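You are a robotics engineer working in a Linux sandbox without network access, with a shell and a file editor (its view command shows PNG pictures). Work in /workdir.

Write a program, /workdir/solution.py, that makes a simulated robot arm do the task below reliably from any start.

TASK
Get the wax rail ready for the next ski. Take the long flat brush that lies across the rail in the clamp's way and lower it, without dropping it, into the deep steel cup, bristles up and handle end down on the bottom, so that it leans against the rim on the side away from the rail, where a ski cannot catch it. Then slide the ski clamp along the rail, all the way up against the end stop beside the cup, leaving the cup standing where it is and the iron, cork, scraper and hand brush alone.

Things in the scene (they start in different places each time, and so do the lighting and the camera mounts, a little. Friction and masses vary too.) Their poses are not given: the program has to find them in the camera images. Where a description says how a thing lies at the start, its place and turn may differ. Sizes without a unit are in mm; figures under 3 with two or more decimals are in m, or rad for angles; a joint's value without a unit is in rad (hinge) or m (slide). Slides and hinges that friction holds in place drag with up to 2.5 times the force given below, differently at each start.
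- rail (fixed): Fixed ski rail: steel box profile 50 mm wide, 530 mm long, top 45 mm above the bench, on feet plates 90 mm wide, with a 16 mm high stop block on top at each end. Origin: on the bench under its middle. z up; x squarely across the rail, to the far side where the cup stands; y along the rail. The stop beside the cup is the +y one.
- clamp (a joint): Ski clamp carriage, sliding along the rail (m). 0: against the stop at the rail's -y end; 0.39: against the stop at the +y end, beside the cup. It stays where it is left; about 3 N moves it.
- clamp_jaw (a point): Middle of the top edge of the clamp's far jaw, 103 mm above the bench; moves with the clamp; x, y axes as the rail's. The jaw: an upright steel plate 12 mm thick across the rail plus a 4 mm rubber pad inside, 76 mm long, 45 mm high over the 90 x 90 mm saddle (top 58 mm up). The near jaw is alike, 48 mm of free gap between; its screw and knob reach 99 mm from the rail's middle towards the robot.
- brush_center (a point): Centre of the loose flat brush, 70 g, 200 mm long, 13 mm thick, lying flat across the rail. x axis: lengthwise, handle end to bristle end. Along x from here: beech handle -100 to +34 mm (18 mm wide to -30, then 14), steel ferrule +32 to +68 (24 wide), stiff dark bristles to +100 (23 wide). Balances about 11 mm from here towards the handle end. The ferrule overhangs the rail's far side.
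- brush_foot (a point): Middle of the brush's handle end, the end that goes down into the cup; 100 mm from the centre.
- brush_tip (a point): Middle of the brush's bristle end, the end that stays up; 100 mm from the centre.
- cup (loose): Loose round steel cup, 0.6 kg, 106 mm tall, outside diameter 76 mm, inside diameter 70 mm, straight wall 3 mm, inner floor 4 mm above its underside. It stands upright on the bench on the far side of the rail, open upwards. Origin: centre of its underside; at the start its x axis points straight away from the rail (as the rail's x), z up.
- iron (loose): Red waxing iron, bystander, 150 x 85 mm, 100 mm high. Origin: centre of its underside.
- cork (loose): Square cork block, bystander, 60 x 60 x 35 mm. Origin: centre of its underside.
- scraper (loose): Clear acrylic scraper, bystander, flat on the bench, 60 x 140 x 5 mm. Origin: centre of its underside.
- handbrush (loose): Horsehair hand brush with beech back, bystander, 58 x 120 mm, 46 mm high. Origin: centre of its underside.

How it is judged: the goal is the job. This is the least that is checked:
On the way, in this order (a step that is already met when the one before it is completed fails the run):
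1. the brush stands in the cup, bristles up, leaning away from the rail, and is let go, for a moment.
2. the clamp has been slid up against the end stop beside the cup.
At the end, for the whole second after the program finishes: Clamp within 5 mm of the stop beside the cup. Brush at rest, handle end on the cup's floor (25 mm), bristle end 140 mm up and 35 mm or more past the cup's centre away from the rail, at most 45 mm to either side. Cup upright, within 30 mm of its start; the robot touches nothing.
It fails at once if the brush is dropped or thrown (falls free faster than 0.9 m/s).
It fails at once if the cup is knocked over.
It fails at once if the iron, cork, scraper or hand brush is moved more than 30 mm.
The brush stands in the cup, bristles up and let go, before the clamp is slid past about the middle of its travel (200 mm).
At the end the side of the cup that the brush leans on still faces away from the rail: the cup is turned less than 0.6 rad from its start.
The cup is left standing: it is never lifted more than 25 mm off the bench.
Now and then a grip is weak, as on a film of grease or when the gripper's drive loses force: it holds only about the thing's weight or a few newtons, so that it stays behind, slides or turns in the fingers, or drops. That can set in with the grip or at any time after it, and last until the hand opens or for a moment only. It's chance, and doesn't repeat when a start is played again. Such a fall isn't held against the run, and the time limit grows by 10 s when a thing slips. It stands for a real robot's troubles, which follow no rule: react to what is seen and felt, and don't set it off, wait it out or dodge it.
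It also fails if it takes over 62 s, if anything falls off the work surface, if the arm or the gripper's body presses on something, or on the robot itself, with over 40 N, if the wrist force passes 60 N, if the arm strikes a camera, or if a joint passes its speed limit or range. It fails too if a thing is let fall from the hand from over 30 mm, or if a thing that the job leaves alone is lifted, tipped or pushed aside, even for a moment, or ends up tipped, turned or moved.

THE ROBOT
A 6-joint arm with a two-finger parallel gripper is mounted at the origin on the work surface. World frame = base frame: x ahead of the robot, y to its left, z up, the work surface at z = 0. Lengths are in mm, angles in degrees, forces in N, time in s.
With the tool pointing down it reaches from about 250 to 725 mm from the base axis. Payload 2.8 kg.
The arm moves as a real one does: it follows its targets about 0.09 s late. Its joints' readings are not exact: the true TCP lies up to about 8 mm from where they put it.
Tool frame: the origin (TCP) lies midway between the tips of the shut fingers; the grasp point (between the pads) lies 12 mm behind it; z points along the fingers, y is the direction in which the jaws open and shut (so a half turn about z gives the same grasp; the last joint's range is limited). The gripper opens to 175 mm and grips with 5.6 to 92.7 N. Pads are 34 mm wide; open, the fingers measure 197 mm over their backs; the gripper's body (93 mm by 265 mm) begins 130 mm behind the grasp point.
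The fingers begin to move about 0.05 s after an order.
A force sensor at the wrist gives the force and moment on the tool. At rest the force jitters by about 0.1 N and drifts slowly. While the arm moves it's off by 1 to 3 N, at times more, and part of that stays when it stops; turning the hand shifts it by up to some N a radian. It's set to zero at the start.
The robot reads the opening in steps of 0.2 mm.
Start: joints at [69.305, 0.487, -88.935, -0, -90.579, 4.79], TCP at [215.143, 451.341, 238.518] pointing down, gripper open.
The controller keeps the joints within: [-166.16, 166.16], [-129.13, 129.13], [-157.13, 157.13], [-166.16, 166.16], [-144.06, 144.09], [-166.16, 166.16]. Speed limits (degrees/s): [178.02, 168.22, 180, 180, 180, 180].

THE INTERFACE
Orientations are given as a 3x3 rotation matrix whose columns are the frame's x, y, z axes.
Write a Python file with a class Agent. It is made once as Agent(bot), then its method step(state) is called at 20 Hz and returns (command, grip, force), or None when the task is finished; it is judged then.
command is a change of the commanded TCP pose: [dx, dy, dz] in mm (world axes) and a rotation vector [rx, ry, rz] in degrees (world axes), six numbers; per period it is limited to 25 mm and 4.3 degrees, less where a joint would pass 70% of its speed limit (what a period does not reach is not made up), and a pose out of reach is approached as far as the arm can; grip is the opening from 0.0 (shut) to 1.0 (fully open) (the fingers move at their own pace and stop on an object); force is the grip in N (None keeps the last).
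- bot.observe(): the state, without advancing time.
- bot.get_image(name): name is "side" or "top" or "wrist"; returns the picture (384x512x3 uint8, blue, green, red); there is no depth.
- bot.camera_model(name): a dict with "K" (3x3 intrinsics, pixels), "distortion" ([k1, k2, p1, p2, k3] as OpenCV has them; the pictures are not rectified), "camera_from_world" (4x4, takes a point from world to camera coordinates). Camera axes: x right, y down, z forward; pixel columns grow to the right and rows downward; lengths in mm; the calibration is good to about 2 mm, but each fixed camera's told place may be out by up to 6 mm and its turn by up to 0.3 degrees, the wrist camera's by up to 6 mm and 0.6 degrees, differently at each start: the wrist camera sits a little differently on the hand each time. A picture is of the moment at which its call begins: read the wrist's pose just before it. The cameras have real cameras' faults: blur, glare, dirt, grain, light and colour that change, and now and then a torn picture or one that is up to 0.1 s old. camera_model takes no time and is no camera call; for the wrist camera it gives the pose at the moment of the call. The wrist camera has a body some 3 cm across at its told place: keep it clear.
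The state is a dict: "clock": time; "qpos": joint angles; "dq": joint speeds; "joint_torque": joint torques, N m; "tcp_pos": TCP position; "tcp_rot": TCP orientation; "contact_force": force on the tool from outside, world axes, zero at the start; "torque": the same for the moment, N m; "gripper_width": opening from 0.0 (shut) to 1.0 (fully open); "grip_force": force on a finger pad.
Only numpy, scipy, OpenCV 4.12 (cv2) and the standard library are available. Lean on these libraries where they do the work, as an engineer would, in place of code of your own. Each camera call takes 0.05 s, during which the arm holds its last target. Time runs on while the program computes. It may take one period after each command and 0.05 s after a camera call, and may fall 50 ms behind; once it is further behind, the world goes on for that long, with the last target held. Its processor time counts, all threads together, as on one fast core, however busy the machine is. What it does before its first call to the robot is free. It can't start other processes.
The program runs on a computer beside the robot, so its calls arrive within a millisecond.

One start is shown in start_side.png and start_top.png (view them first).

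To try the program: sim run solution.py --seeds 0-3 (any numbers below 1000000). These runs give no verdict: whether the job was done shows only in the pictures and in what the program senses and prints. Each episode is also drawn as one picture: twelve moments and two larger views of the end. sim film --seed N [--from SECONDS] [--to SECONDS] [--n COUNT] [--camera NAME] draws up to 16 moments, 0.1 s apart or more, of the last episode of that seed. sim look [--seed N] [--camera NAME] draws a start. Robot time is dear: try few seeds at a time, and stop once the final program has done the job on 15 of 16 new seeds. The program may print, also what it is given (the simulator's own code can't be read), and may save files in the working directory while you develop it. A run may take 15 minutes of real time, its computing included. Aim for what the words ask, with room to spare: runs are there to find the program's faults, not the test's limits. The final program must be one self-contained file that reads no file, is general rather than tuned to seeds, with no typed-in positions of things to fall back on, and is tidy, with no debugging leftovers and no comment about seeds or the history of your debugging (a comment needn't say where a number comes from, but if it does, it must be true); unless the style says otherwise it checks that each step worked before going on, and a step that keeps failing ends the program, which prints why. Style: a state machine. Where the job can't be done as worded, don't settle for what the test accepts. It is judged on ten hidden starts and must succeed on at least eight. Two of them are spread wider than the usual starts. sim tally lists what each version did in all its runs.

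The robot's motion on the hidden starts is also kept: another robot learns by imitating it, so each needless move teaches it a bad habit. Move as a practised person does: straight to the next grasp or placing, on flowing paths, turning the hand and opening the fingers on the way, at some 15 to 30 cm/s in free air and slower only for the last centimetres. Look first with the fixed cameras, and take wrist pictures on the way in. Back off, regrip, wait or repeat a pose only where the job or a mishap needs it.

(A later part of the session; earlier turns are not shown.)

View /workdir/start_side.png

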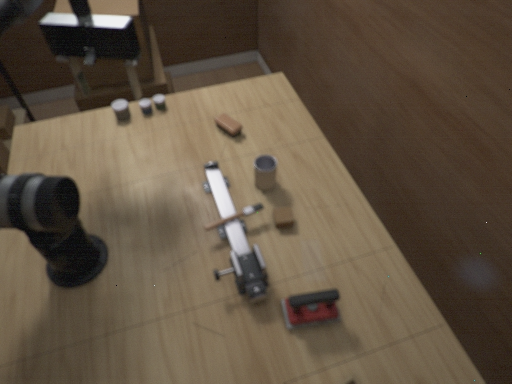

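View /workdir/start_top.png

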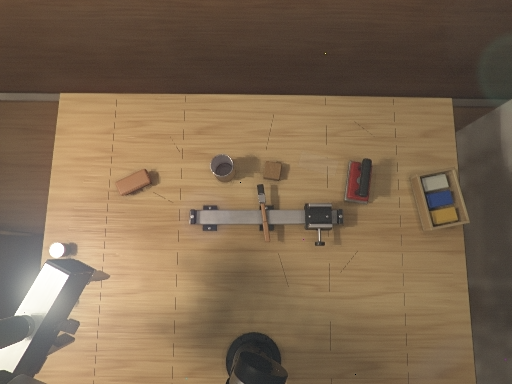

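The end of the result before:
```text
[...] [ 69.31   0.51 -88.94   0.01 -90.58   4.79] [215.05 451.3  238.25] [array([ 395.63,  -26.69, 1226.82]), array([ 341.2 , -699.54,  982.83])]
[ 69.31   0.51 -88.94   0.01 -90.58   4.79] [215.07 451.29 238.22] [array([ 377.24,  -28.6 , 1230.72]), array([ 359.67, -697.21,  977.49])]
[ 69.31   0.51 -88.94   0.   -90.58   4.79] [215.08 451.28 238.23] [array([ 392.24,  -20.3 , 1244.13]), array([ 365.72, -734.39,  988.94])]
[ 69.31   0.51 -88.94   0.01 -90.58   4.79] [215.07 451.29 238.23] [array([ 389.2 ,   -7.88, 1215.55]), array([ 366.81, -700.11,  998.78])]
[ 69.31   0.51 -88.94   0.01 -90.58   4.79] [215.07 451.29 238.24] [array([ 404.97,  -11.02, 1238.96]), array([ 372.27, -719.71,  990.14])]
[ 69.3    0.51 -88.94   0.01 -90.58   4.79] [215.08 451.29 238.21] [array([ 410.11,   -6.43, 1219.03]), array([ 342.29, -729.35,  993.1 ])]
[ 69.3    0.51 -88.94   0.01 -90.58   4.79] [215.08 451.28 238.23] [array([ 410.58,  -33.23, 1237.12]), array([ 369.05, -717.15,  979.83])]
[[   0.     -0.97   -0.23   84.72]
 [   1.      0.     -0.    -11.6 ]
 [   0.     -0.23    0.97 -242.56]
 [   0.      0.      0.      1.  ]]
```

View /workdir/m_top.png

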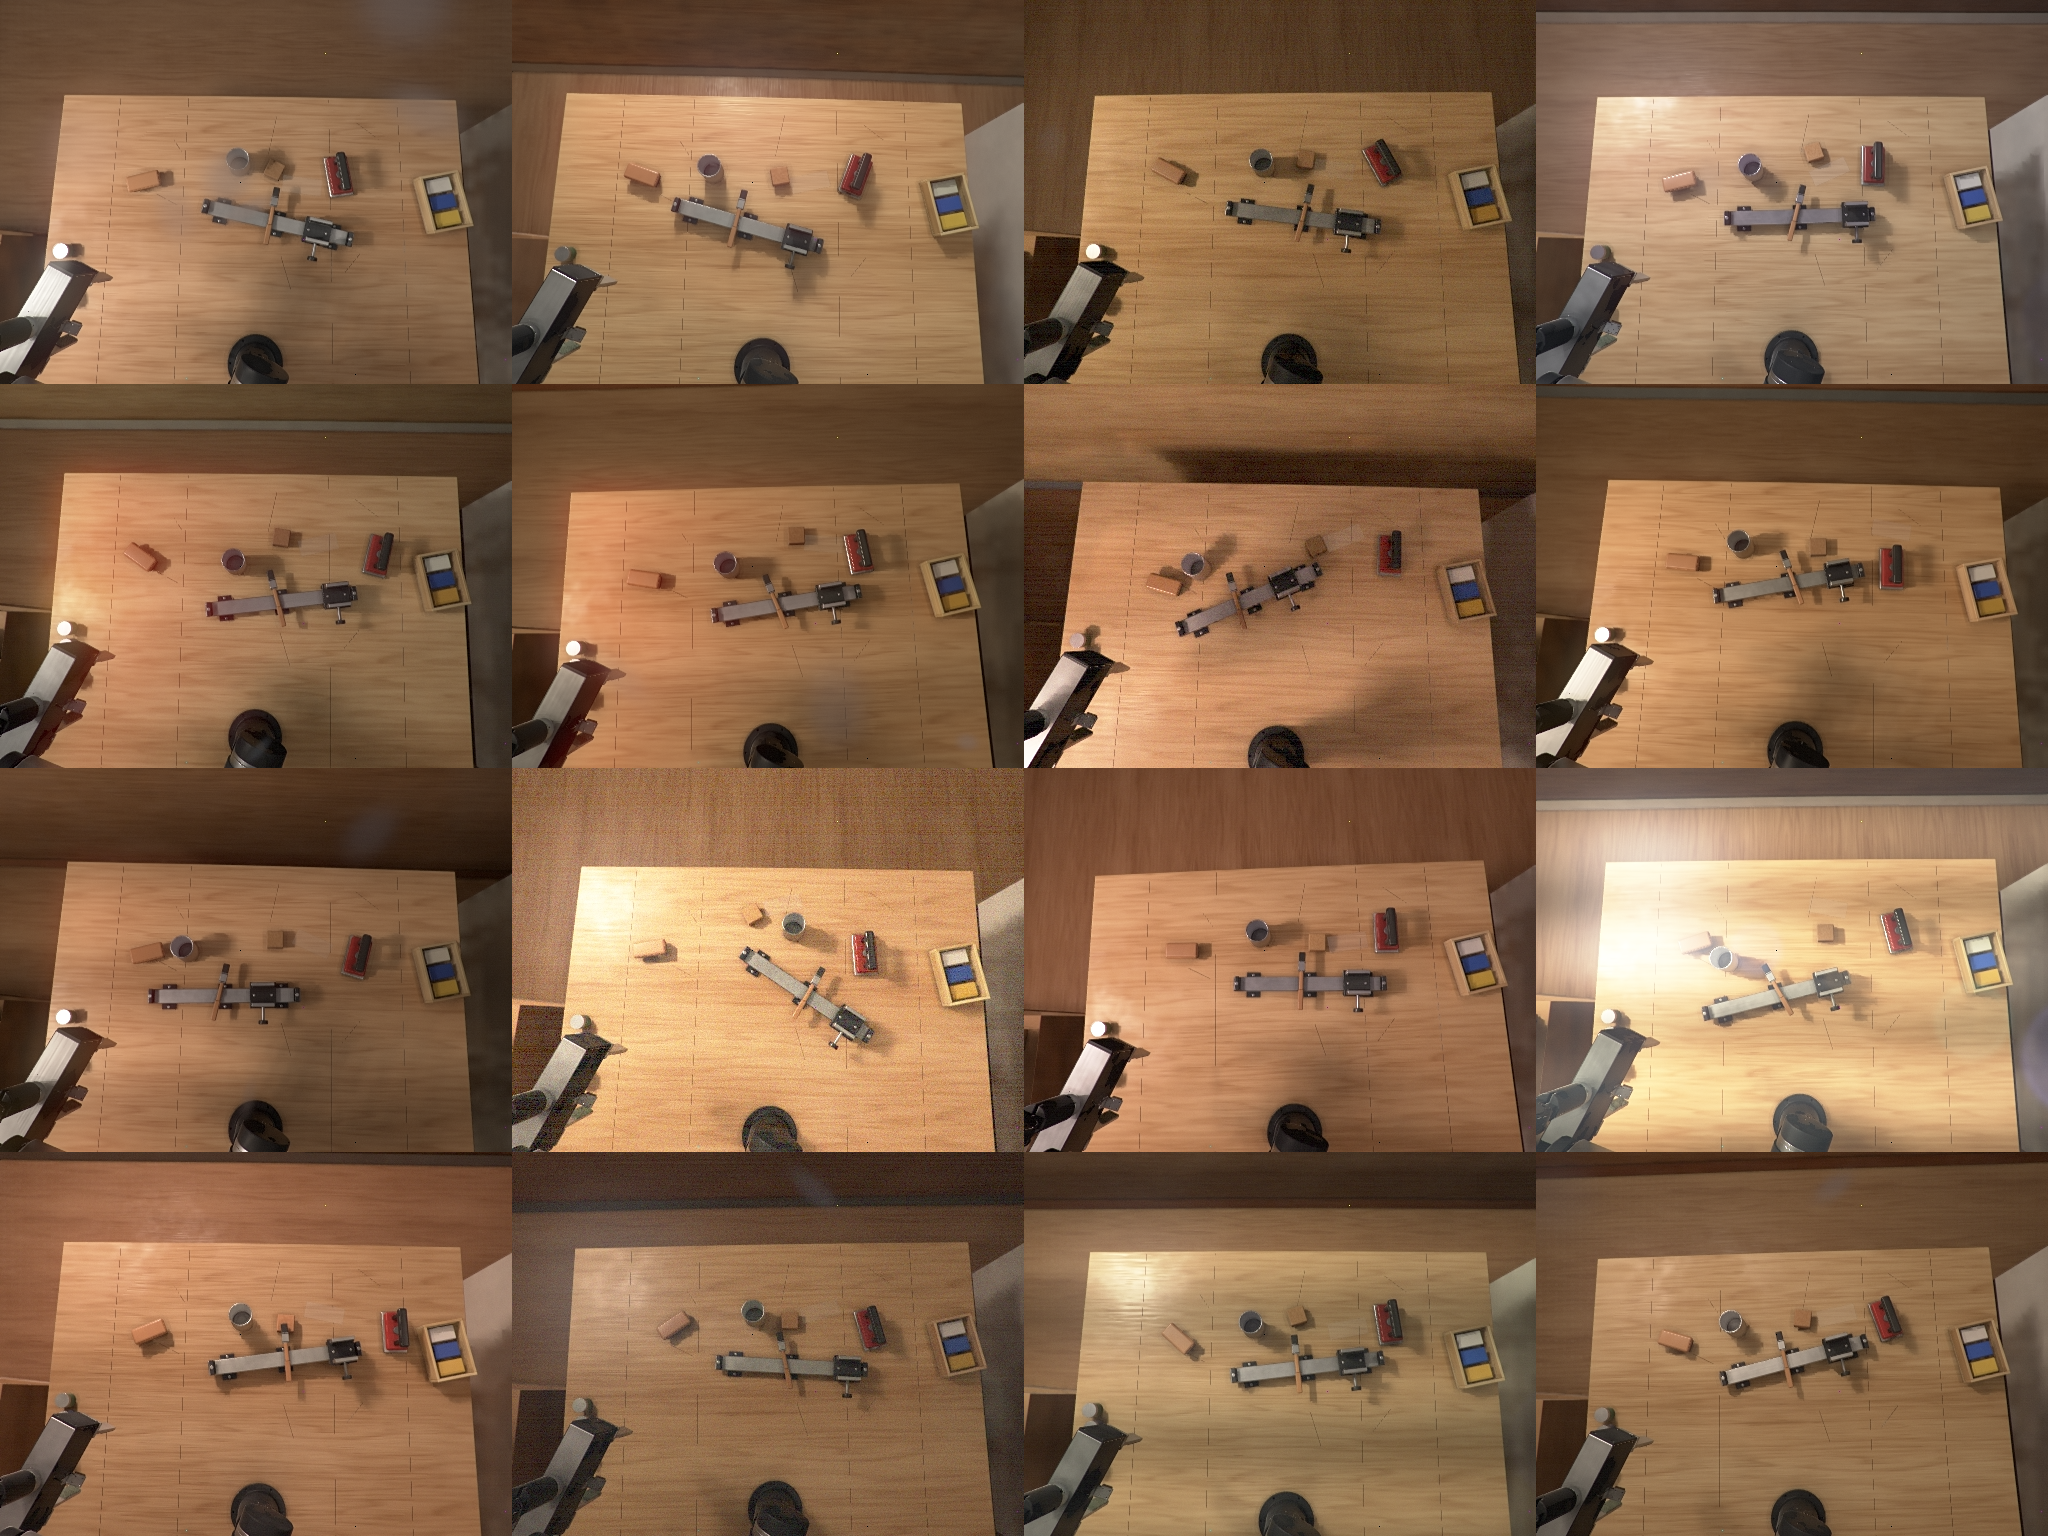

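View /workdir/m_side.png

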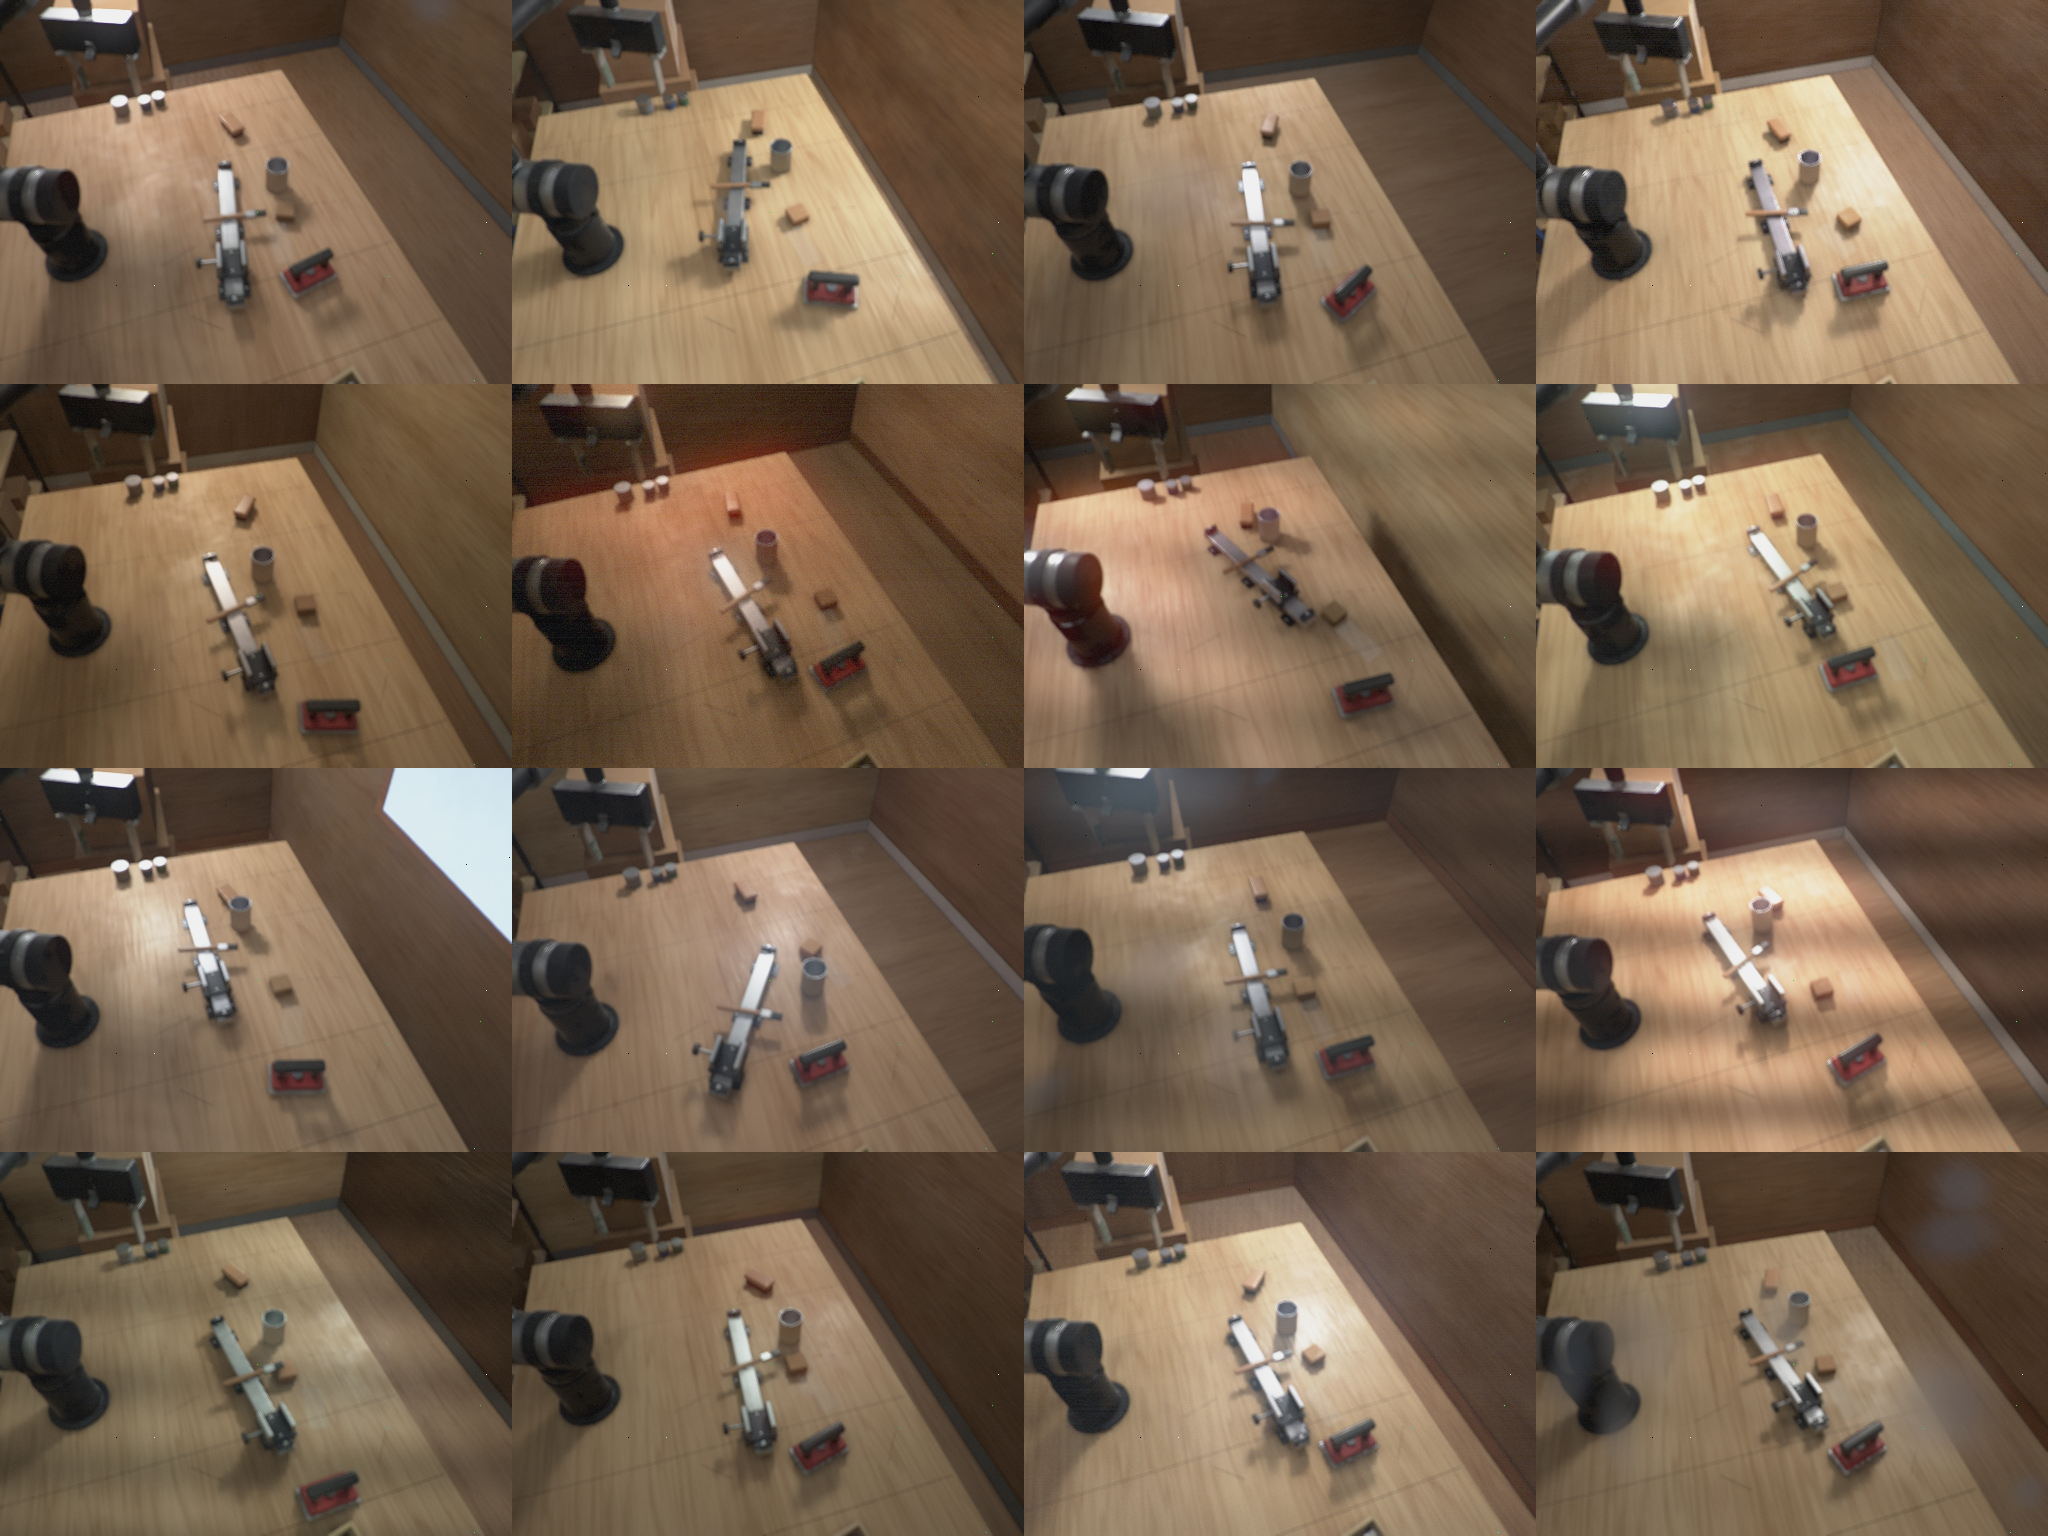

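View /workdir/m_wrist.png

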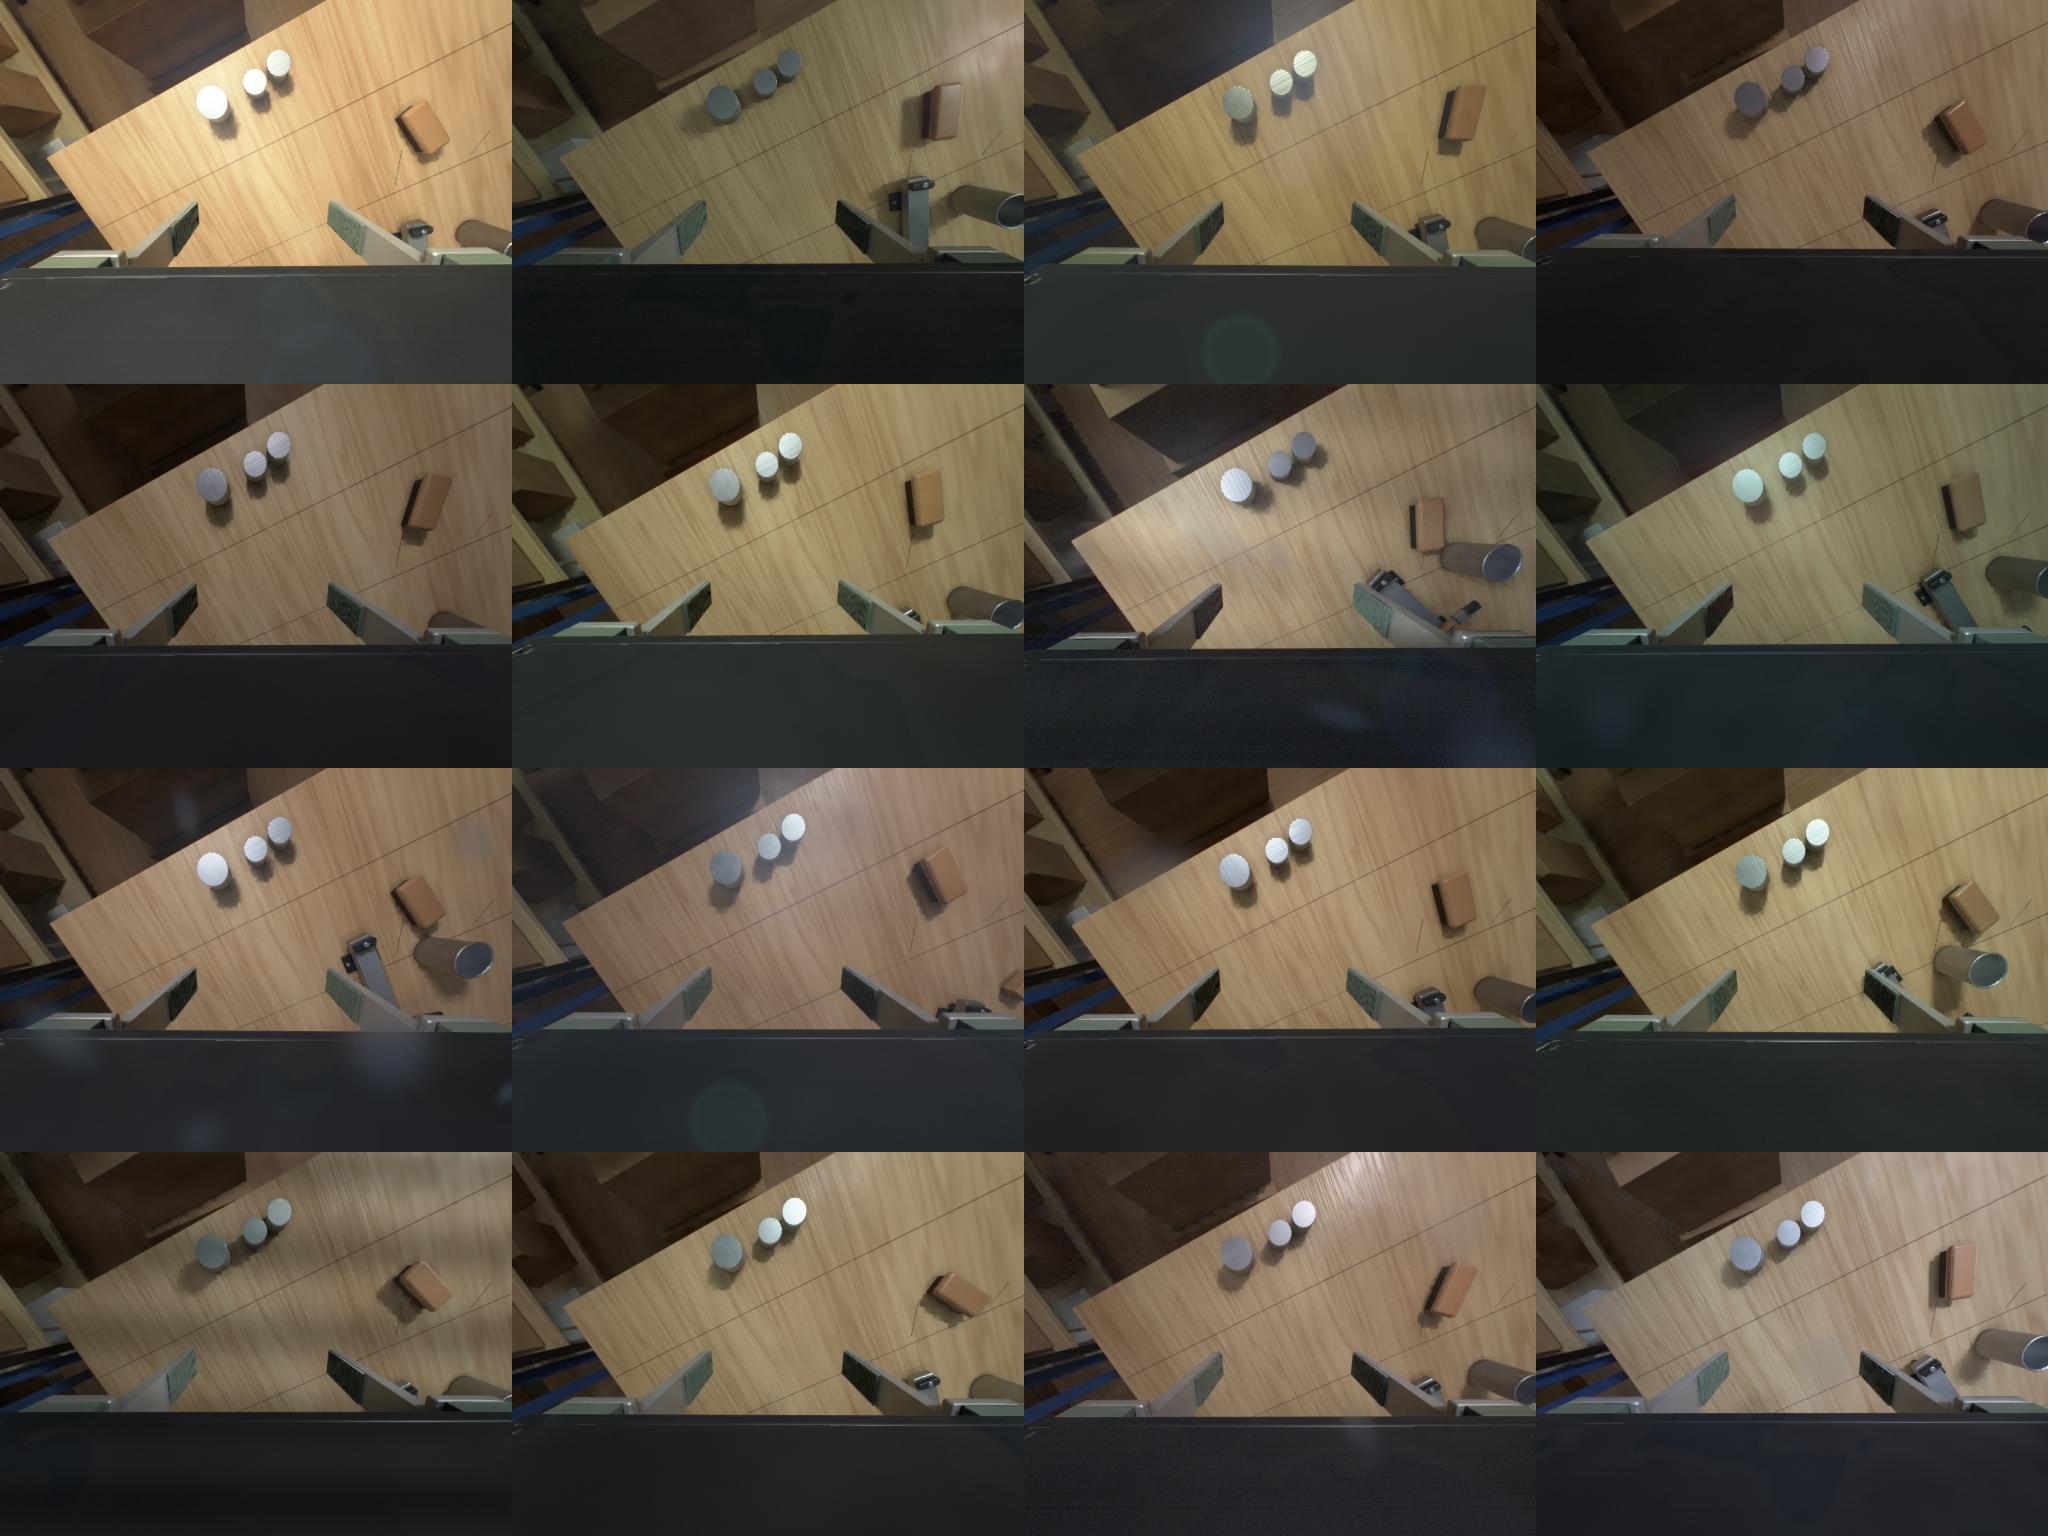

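```bash
cd /workdir; cat > rect.py <<'E'
import pickle,cv2,numpy as np,glob
def proj(m,P):
    T=m['camera_from_world'];Q=P@T[:3,:3].T+T[:3,3]
    x=Q[...,0]/Q[...,2];y=Q[...,1]/Q[...,2];k1,k2,p1,p2,k3=m['distortion'];r=x*x+y*y;f=1+r*(k1+r*(k2+r*k3))
    K=m['K']
    return (K[0,0]*(x*f+2*p1*x*y+p2*(r+2*x*x))+K[0,2]).astype('f'),(K[1,1]*(y*f+p1*(r+2*y*y)+2*p2*x*y)+K[1,2]).astype('f')
if __name__=='__main__':
  D=[pickle.load(open(f,'rb')) for f in sorted(glob.glob('data/s*.pkl'))]
  X,Y=np.meshgrid(np.arange(760,260,-1.),np.arange(400,-400,-1.),indexing='ij')
  P=np.dstack([X,Y,X*0+45])
  ims=[cv2.remap(D[i]['top'],*proj(D[i]['top_m'],P),cv2.INTER_CUBIC) for i in [0,4,6,9,11,12]]
  cv2.imwrite('o.png',np.vstack([np.hstack(ims[i*2:i*2+2]) for i in range(3)]))
E
python3 rect.py
```

View /workdir/o.png

View /workdir/pics/look_1.png

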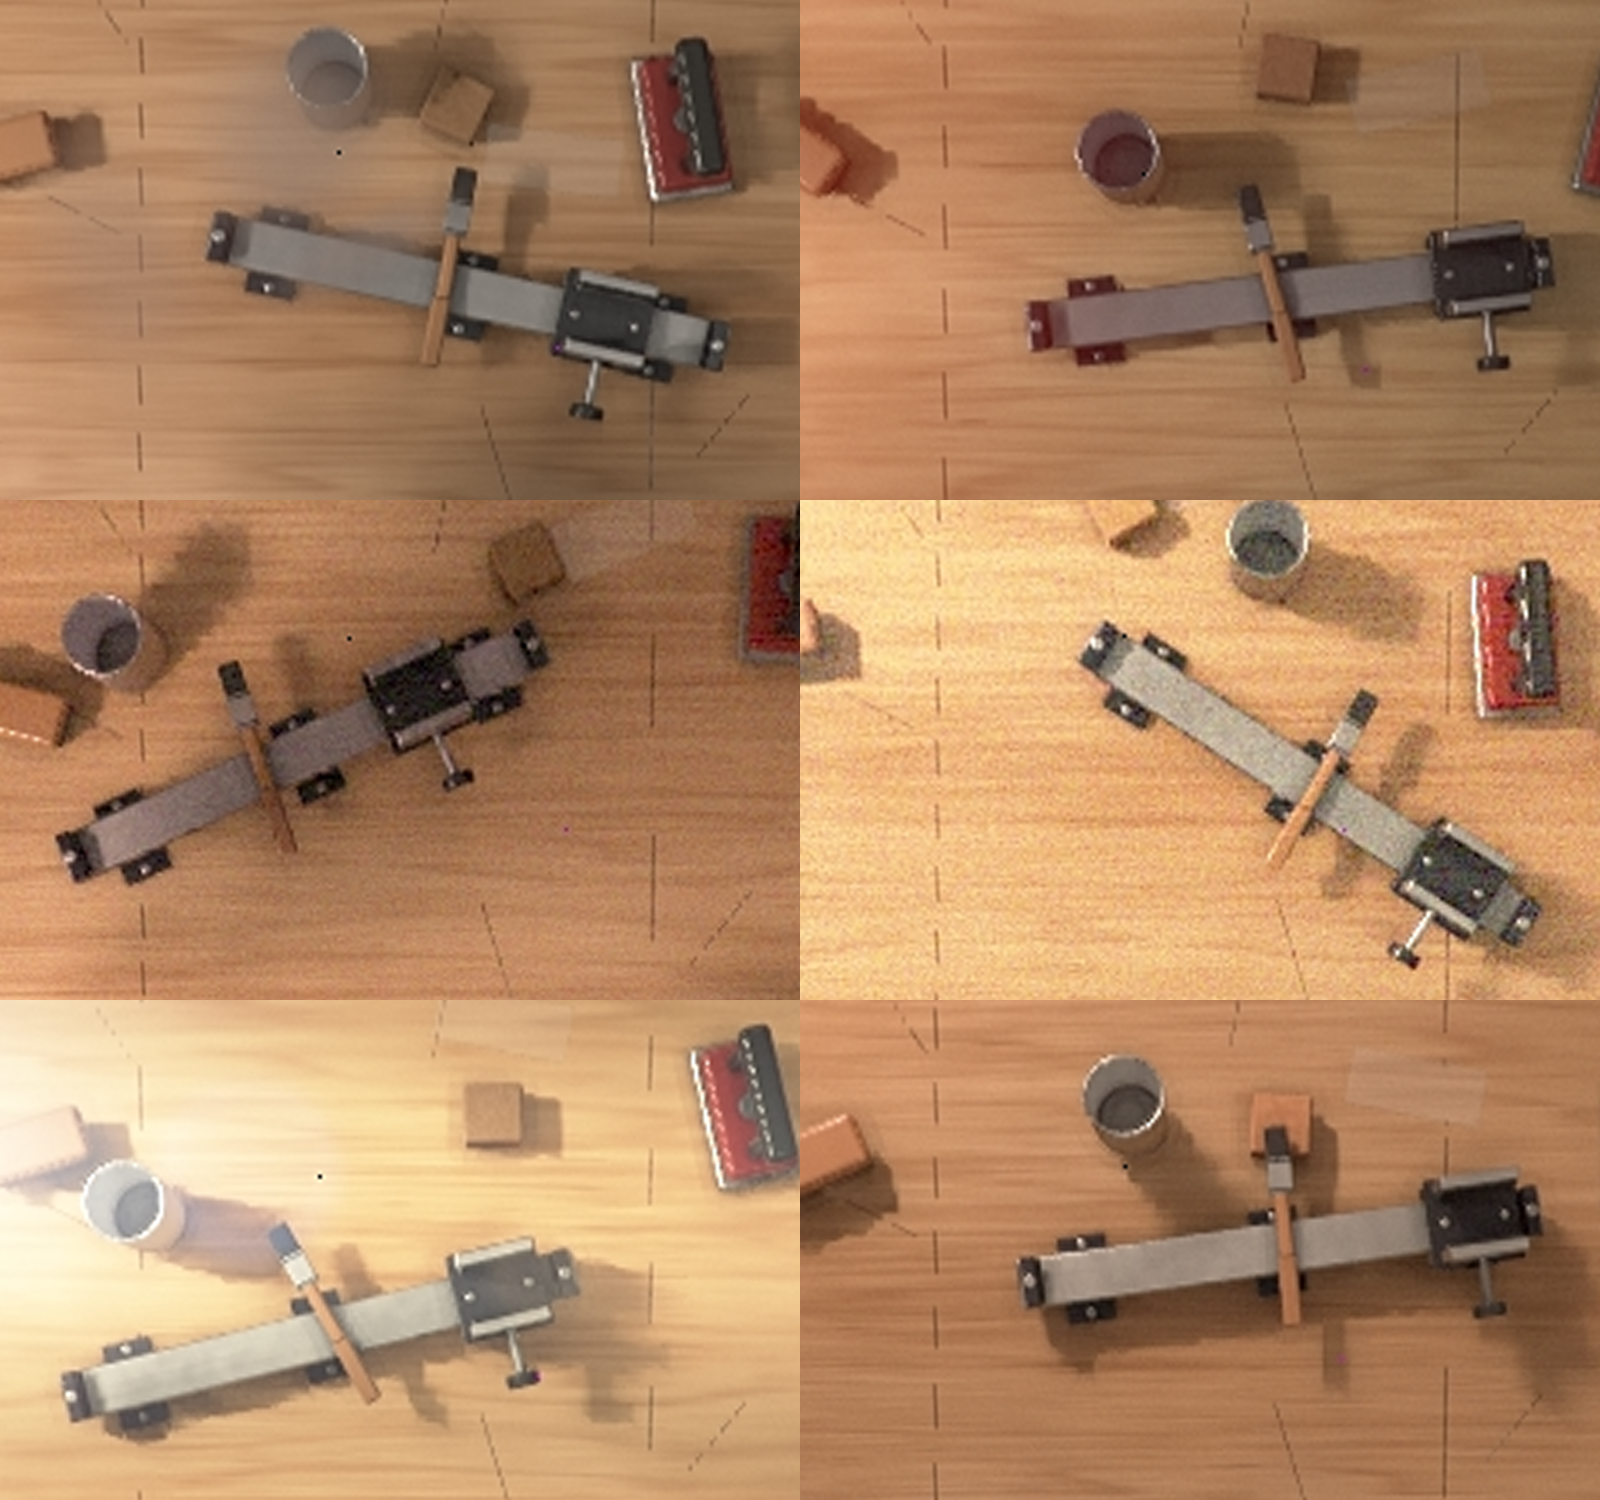

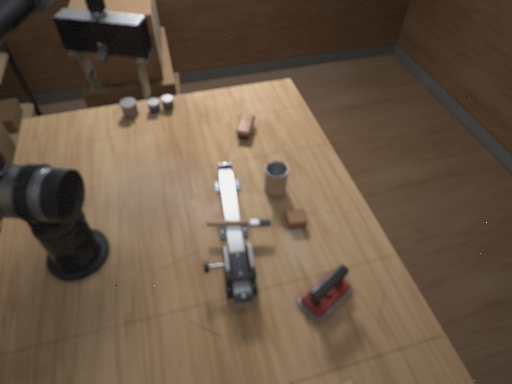

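```bash
cd /workdir; mkdir -p log; cat > probe2.py <<'E'
import numpy as np, cv2, pickle
from scipy.spatial.transform import Rotation as Ro
D=np.array([[1,0,0],[0,-1,0],[0,0,-1.]])
def R(yaw,p,r=0): return Ro.from_euler('ZYX',[yaw,-p,r],degrees=True).as_matrix()@D
class Agent:
    def __init__(s,bot):
        s.bot=bot; st=bot.observe(); s.p=st['tcp_pos'].copy(); s.R=st['tcp_rot'].copy(); s.log=[]; s.im=[]
        s.W=[([500,150,230],R(0,0),45,1),([520,30,170],R(0,0),20,.4),([560,30,170],R(0,-20),20,.4),([600,100,300],R(15,35),40,0),([620,100,280],R(15,55),30,0),([500,-100,250],R(-30,10,20),40,1),([400,0,200],R(10,0,-20),40,.3)]
        s.k=0;s.i=0;s.p0=s.p.copy();s.R0=s.R.copy()
    def step(s,st):
        s.log.append((st,s.p.copy(),s.R.copy()))
        if s.k==len(s.W):
            pickle.dump((s.log,s.im),open('/workdir/log/kin.pkl','wb'));return None
        p,Rr,n,g=s.W[s.k]; s.i+=1
        u=min(s.i/n,1);u=u*u*(3-2*u)
        pt=s.p0+(np.array(p)-s.p0)*u; Rt=Ro.from_rotvec(Ro.from_matrix(Rr@s.R0.T).as_rotvec()*u).as_matrix()@s.R0
        c=np.r_[pt-s.p,Ro.from_matrix(Rt@s.R.T).as_rotvec(degrees=True)]; s.p=pt;s.R=Rt
        if s.i==n+10:
            s.im.append({n:(s.bot.camera_model(n),s.bot.get_image(n)) for n in ['wrist','top','side']})
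            s.k+=1;s.i=0;s.p0=pt;s.R0=Rt
        return c,g,30
E
sim run probe2.py --seeds 0; cat > fit.py <<'E'
import pickle,numpy as np,cv2
from scipy.spatial.transform import Rotation as Ro
from scipy.optimize import least_squares
np.set_printoptions(precision=3,suppress=True,linewidth=200)
L,im=pickle.load(open('log/kin.pkl','rb'))
for st,p,R in L[::6]: print('%.2f'%st['clock'],st['qpos'].round(1),(st['tcp_pos']-p).round(1),st['contact_force'].round(2),st['torque'],round(st['gripper_width'],3),round(st['grip_force'],1))
cv2.imwrite('o.png',np.vstack([np.hstack([im[i][n][1] for i in [0,1,2,4]]) for n in ['wrist','top','side']]))
E
python3 fit.py
```

View /workdir/o.png

```text
seed 0: ran (17.6 s)
  peaks (forces smoothed over 0.04 s; joint_speed as a share of its limit): {'wrist_N': 1.72, 'joint_speed': 0.29}
seed 0 drawn, picture: /workdir/pics/film_17_0.png
1 run
0.00 [ 69.3   0.5 -88.9   0.  -90.6   4.8] [0. 0. 0.] [0. 0. 0.] [-0.    -0.001  0.001] 1.0 0.0
0.30 [ 68.3  -0.1 -89.4   0.  -90.6   5.4] [-6.8  8.1  1.6] [-1.14  0.72  0.75] [0.059 0.076 0.017] 1.0 0.0
0.60 [ 63.3  -2.4 -91.8   0.  -90.6   7.5] [-11.7  11.9   1. ] [-0.73  0.03 -0.22] [0.024 0.01  0.015] 1.0 0.0
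0.90 [ 55.3  -4.5 -94.    0.  -90.5  10.1] [-15.   15.3   1.4] [ 0.74 -1.53 -0.75] [ 0.006 -0.037 -0.011] 1.0 0.0
1.20 [ 45.4  -5.1 -94.7   0.  -90.3  12.9] [-16.2  16.1   1.9] [ 4.83  0.17 -0.64] [-0.043 -0.099 -0.027] 1.0 0.0
1.50 [ 35.6  -3.4 -93.3   0.  -90.1  15.6] [-15.9  13.8   1.6] [ 5.04 -1.12 -0.19] [-0.095 -0.148 -0.043] 1.0 0.0
1.80 [ 27.5  -0.2 -90.3   0.  -89.8  18.4] [-12.5   9.9   1.4] [ 4.09 -3.4  -0.62] [-0.176 -0.169 -0.064] 1.0 0.0
2.10 [ 22.5   2.9 -87.3   0.  -89.7  20.6] [-6.   4.3  1. ] [ 5.24 -5.01  0.54] [-0.22  -0.202 -0.082] 1.0 0.0
2.40 [ 21.3   4.  -86.2   0.  -89.7  21.3] [-0.3  0.   0.2] [ 4.94 -4.58 -0.28] [-0.163 -0.159 -0.078] 1.0 0.0
2.70 [ 21.3   4.  -86.2   0.  -89.7  21.3] [-0.2  0.1  0.4] [ 5.04 -4.56 -0.46] [-0.172 -0.163 -0.063] 1.0 0.0
3.15 [ 20.4   4.  -86.7   0.  -89.1  20.3] [-0.3 11.4  5.6] [ 5.51 -3.57  0.21] [-0.041 -0.151 -0.058] 0.772 0.0
3.45 [ 15.3   3.6 -89.9   0.  -86.5  15.3] [-2.3 14.7  7. ] [ 4.45 -4.73  1.42] [-0.134 -0.141 -0.067] 0.411 0.0
3.75 [  9.7   3.9 -92.1  -0.  -83.7   9.8] [-1.1  8.5  6.5] [ 5.16 -5.47 -0.72] [-0.233 -0.148 -0.054] 0.4 0.0
4.05 [  7.9   4.5 -92.7  -0.  -82.8   7.9] [ 0.1 -0.4  0.4] [ 5.   -4.57 -0.01] [-0.149 -0.143 -0.057] 0.4 0.0
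4.35 [  7.9   4.5 -92.7  -0.  -82.8   7.9] [ 0.2 -0.5  0.4] [ 4.95 -4.49  0.01] [-0.144 -0.161 -0.063] 0.4 0.0
4.80 [  7.8   6.6 -90.4   0.  -84.3   7.7] [-3.3  0.   0.5] [ 3.71 -5.11 -0.6 ] [-0.143 -0.108 -0.049] 0.4 0.0
5.10 [  7.1  17.8 -78.    0.9 -92.9   6.8] [-4.4  0.8 -0.1] [ 3.48 -4.56 -2.22] [-0.165 -0.442 -0.037] 0.4 0.0
5.40 [   6.3   30.8  -62.9    1.6 -103.3    6.3] [-2.1  0.7 -1.9] [ 4.6  -4.05 -3.21] [-0.151 -0.806 -0.022] 0.4 0.0
5.70 [   6.    35.6  -57.1    2.  -107.3    6.2] [ 0.1  0.7 -2.8] [ 4.25 -5.15 -2.43] [-0.177 -0.832 -0.013] 0.4 0.0
6.00 [   5.9   35.4  -57.1    2.1 -107.4    6.2] [-0.2  0.1 -0.3] [ 5.03 -4.62 -2.08] [-0.171 -0.838  0.005] 0.4 0.0
6.45 [   5.9   34.2  -58.1    2.1 -106.5    6. ] [-0.7 -2.8 -2.2] [ 5.03 -4.87 -3.01] [-0.2   -0.861  0.009] 0.173 0.0
6.75 [   6.7   26.7  -65.1    2.1 -100.6    5. ] [-2.  -4.3 -5.3] [ 4.92 -5.16 -1.61] [-0.197 -0.598 -0.029] 0.003 0.0
7.05 [  8.   15.3 -75.4   2.  -91.2   3.4] [-2.7 -4.6 -6.5] [ 5.01 -5.2   0.62] [-0.197 -0.227 -0.056] 0.003 0.0
7.35 [  9.5   2.7 -86.7   1.8 -80.2   1.5] [-3.  -4.8 -6.3] [ 5.92 -4.24  2.31] [-0.23   0.195 -0.08 ] 0.003 0.0
7.65 [ 10.9  -8.6 -97.1   1.7 -69.5  -0.4] [-2.8 -4.2 -4.8] [ 3.23 -4.14  2.19] [-0.262  0.598 -0.107] 0.003 0.0
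7.95 [  11.8  -16.8 -104.8    1.7  -61.1   -2.2] [-2.1 -3.7 -1.9] [ 3.19 -3.16  3.87] [-0.287  0.878 -0.104] 0.003 0.0
8.25 [  12.3  -20.2 -108.2    1.7  -57.1   -3.1] [-0.4 -1.4  1.2] [ 3.42 -3.85  3.95] [-0.31   0.978 -0.104] 0.003 0.0
8.55 [  12.4  -20.2 -108.2    1.8  -56.9   -3.1] [ 0.1 -0.2  1.3] [ 3.53 -3.59  3.88] [-0.324  0.974 -0.129] 0.003 0.0
9.00 [  12.4  -20.2 -108.4    1.8  -56.6   -3.1] [-0.   0.2  0.2] [ 3.67 -4.08  4.99] [-0.324  0.929 -0.114] 0.003 0.0
9.30 [  12.4  -22.5 -111.9    2.2  -52.7   -3.6] [-1.5  2.1  0.4] [ 3.4  -3.7   4.29] [-0.325  1.017 -0.12 ] 0.003 0.0
9.60 [  11.9  -26.7 -118.2    3.2  -45.3   -4.6] [-2.1  2.2  1.1] [ 4.12 -4.29  5.96] [-0.361  1.165 -0.116] 0.003 0.0
9.90 [  11.4  -30.7 -124.8    4.8  -36.9   -6.3] [-2.1  2.2  0.9] [ 1.88 -3.36  4.92] [-0.382  1.308 -0.14 ] 0.003 0.0
10.20 [  11.   -33.2 -129.6    6.8  -30.2   -8.4] [-1.6  2.1  0. ] [ 2.15 -3.26  4.76] [-0.399  1.426 -0.128] 0.003 0.0
10.50 [  10.7  -33.8 -130.8    7.6  -28.2   -9.2] [-0.1  0.6  0.2] [ 2.48 -3.7   5.93] [-0.381  1.422 -0.146] 0.003 0.0
10.80 [  10.6  -33.8 -130.8    7.6  -28.2   -9.3] [0.1 0.1 0.3] [ 2.17 -3.73  5.68] [-0.381  1.437 -0.138] 0.003 0.0
11.25 [  10.1  -33.8 -130.6    7.8  -29.3   -8.7] [ 2.3  4.7 -1.3] [ 2.19 -2.9   5.06] [-0.367  1.48  -0.09 ] 0.23 0.0
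11.55 [   7.1  -33.9 -128.1    9.2  -36.1   -6.3] [5.6 9.5 2. ] [ 2.46 -4.12  4.65] [-0.35   1.372 -0.123] 0.663 0.0
11.85 [   1.3  -32.3 -123.3   12.1  -46.6   -3.4] [ 7.6 12.1  4.4] [ 3.   -6.23  5.77] [-0.359  1.204 -0.161] 0.994 0.0
12.15 [  -6.2  -27.9 -116.9   15.1  -58.    -0.7] [ 8.1 12.2  4.5] [ 6.23 -6.6   3.51] [-0.401  0.963 -0.207] 1.0 0.0
12.45 [ -13.6  -21.8 -110.1   17.3  -68.2    2. ] [7.  9.9 3.9] [ 2.82 -6.83  4.41] [-0.476  0.746 -0.231] 1.0 0.0
12.75 [ -19.   -16.2 -104.6   18.3  -75.5    4.2] [4.5 5.4 2.8] [ 3.72 -8.65  3.16] [-0.599  0.578 -0.231] 1.0 0.0
13.05 [ -21.2  -13.3 -101.9   18.6  -78.8    5.3] [ 0.5 -0.1  0.6] [ 5.42 -9.06  1.75] [-0.68   0.502 -0.248] 1.0 0.0
13.35 [ -21.3  -13.2 -101.9   18.6  -78.9    5.4] [-0.1  0.1  0.3] [ 5.34 -8.19  1.7 ] [-0.607  0.486 -0.205] 1.0 0.0
13.80 [ -21.2  -13.2 -101.8   18.6  -79.     5.4] [ 1.6 -1.2  1.2] [ 4.98 -8.54  2.24] [-0.583  0.458 -0.214] 0.911 0.0
14.10 [ -17.7  -14.1 -102.6   14.8  -79.2    6. ] [ 4.4 -4.4  2.1] [ 4.75 -7.45  3.07] [-0.566  0.416 -0.21 ] 0.485 0.0
14.40 [ -10.2  -15.8 -104.3    7.5  -80.     7.5] [ 6.2 -5.5  3.3] [ 6.19 -8.92  1.19] [-0.413  0.263 -0.172] 0.301 0.0
14.70 [  -0.   -17.2 -106.8   -1.4  -81.6   10.1] [ 6.8 -5.6  3.7] [ 5.55 -5.86  0.02] [-0.148  0.142 -0.107] 0.3 0.0
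15.00 [  10.8  -17.6 -109.5   -9.8  -84.1   13.1] [ 6.2 -4.6  3.6] [ 4.61 -5.66 -0.56] [ 0.152  0.046 -0.055] 0.3 0.0
15.30 [  19.9  -17.1 -111.6  -15.8  -86.7   15.6] [ 4.7 -2.4  4.1] [ 4.34 -4.29 -0.77] [ 0.402 -0.001 -0.011] 0.3 0.0
15.60 [  25.1  -16.1 -112.7  -18.8  -88.3   16.9] [1.7 0.2 1.9] [ 5.47 -4.2  -0.68] [ 0.573  0.004 -0.015] 0.3 0.0
15.90 [  25.7  -15.8 -112.8  -19.2  -88.6   17.1] [0.3 0.3 0.7] [ 5.21 -3.79 -0.81] [ 0.55  -0.044 -0.002] 0.3 0.0
```

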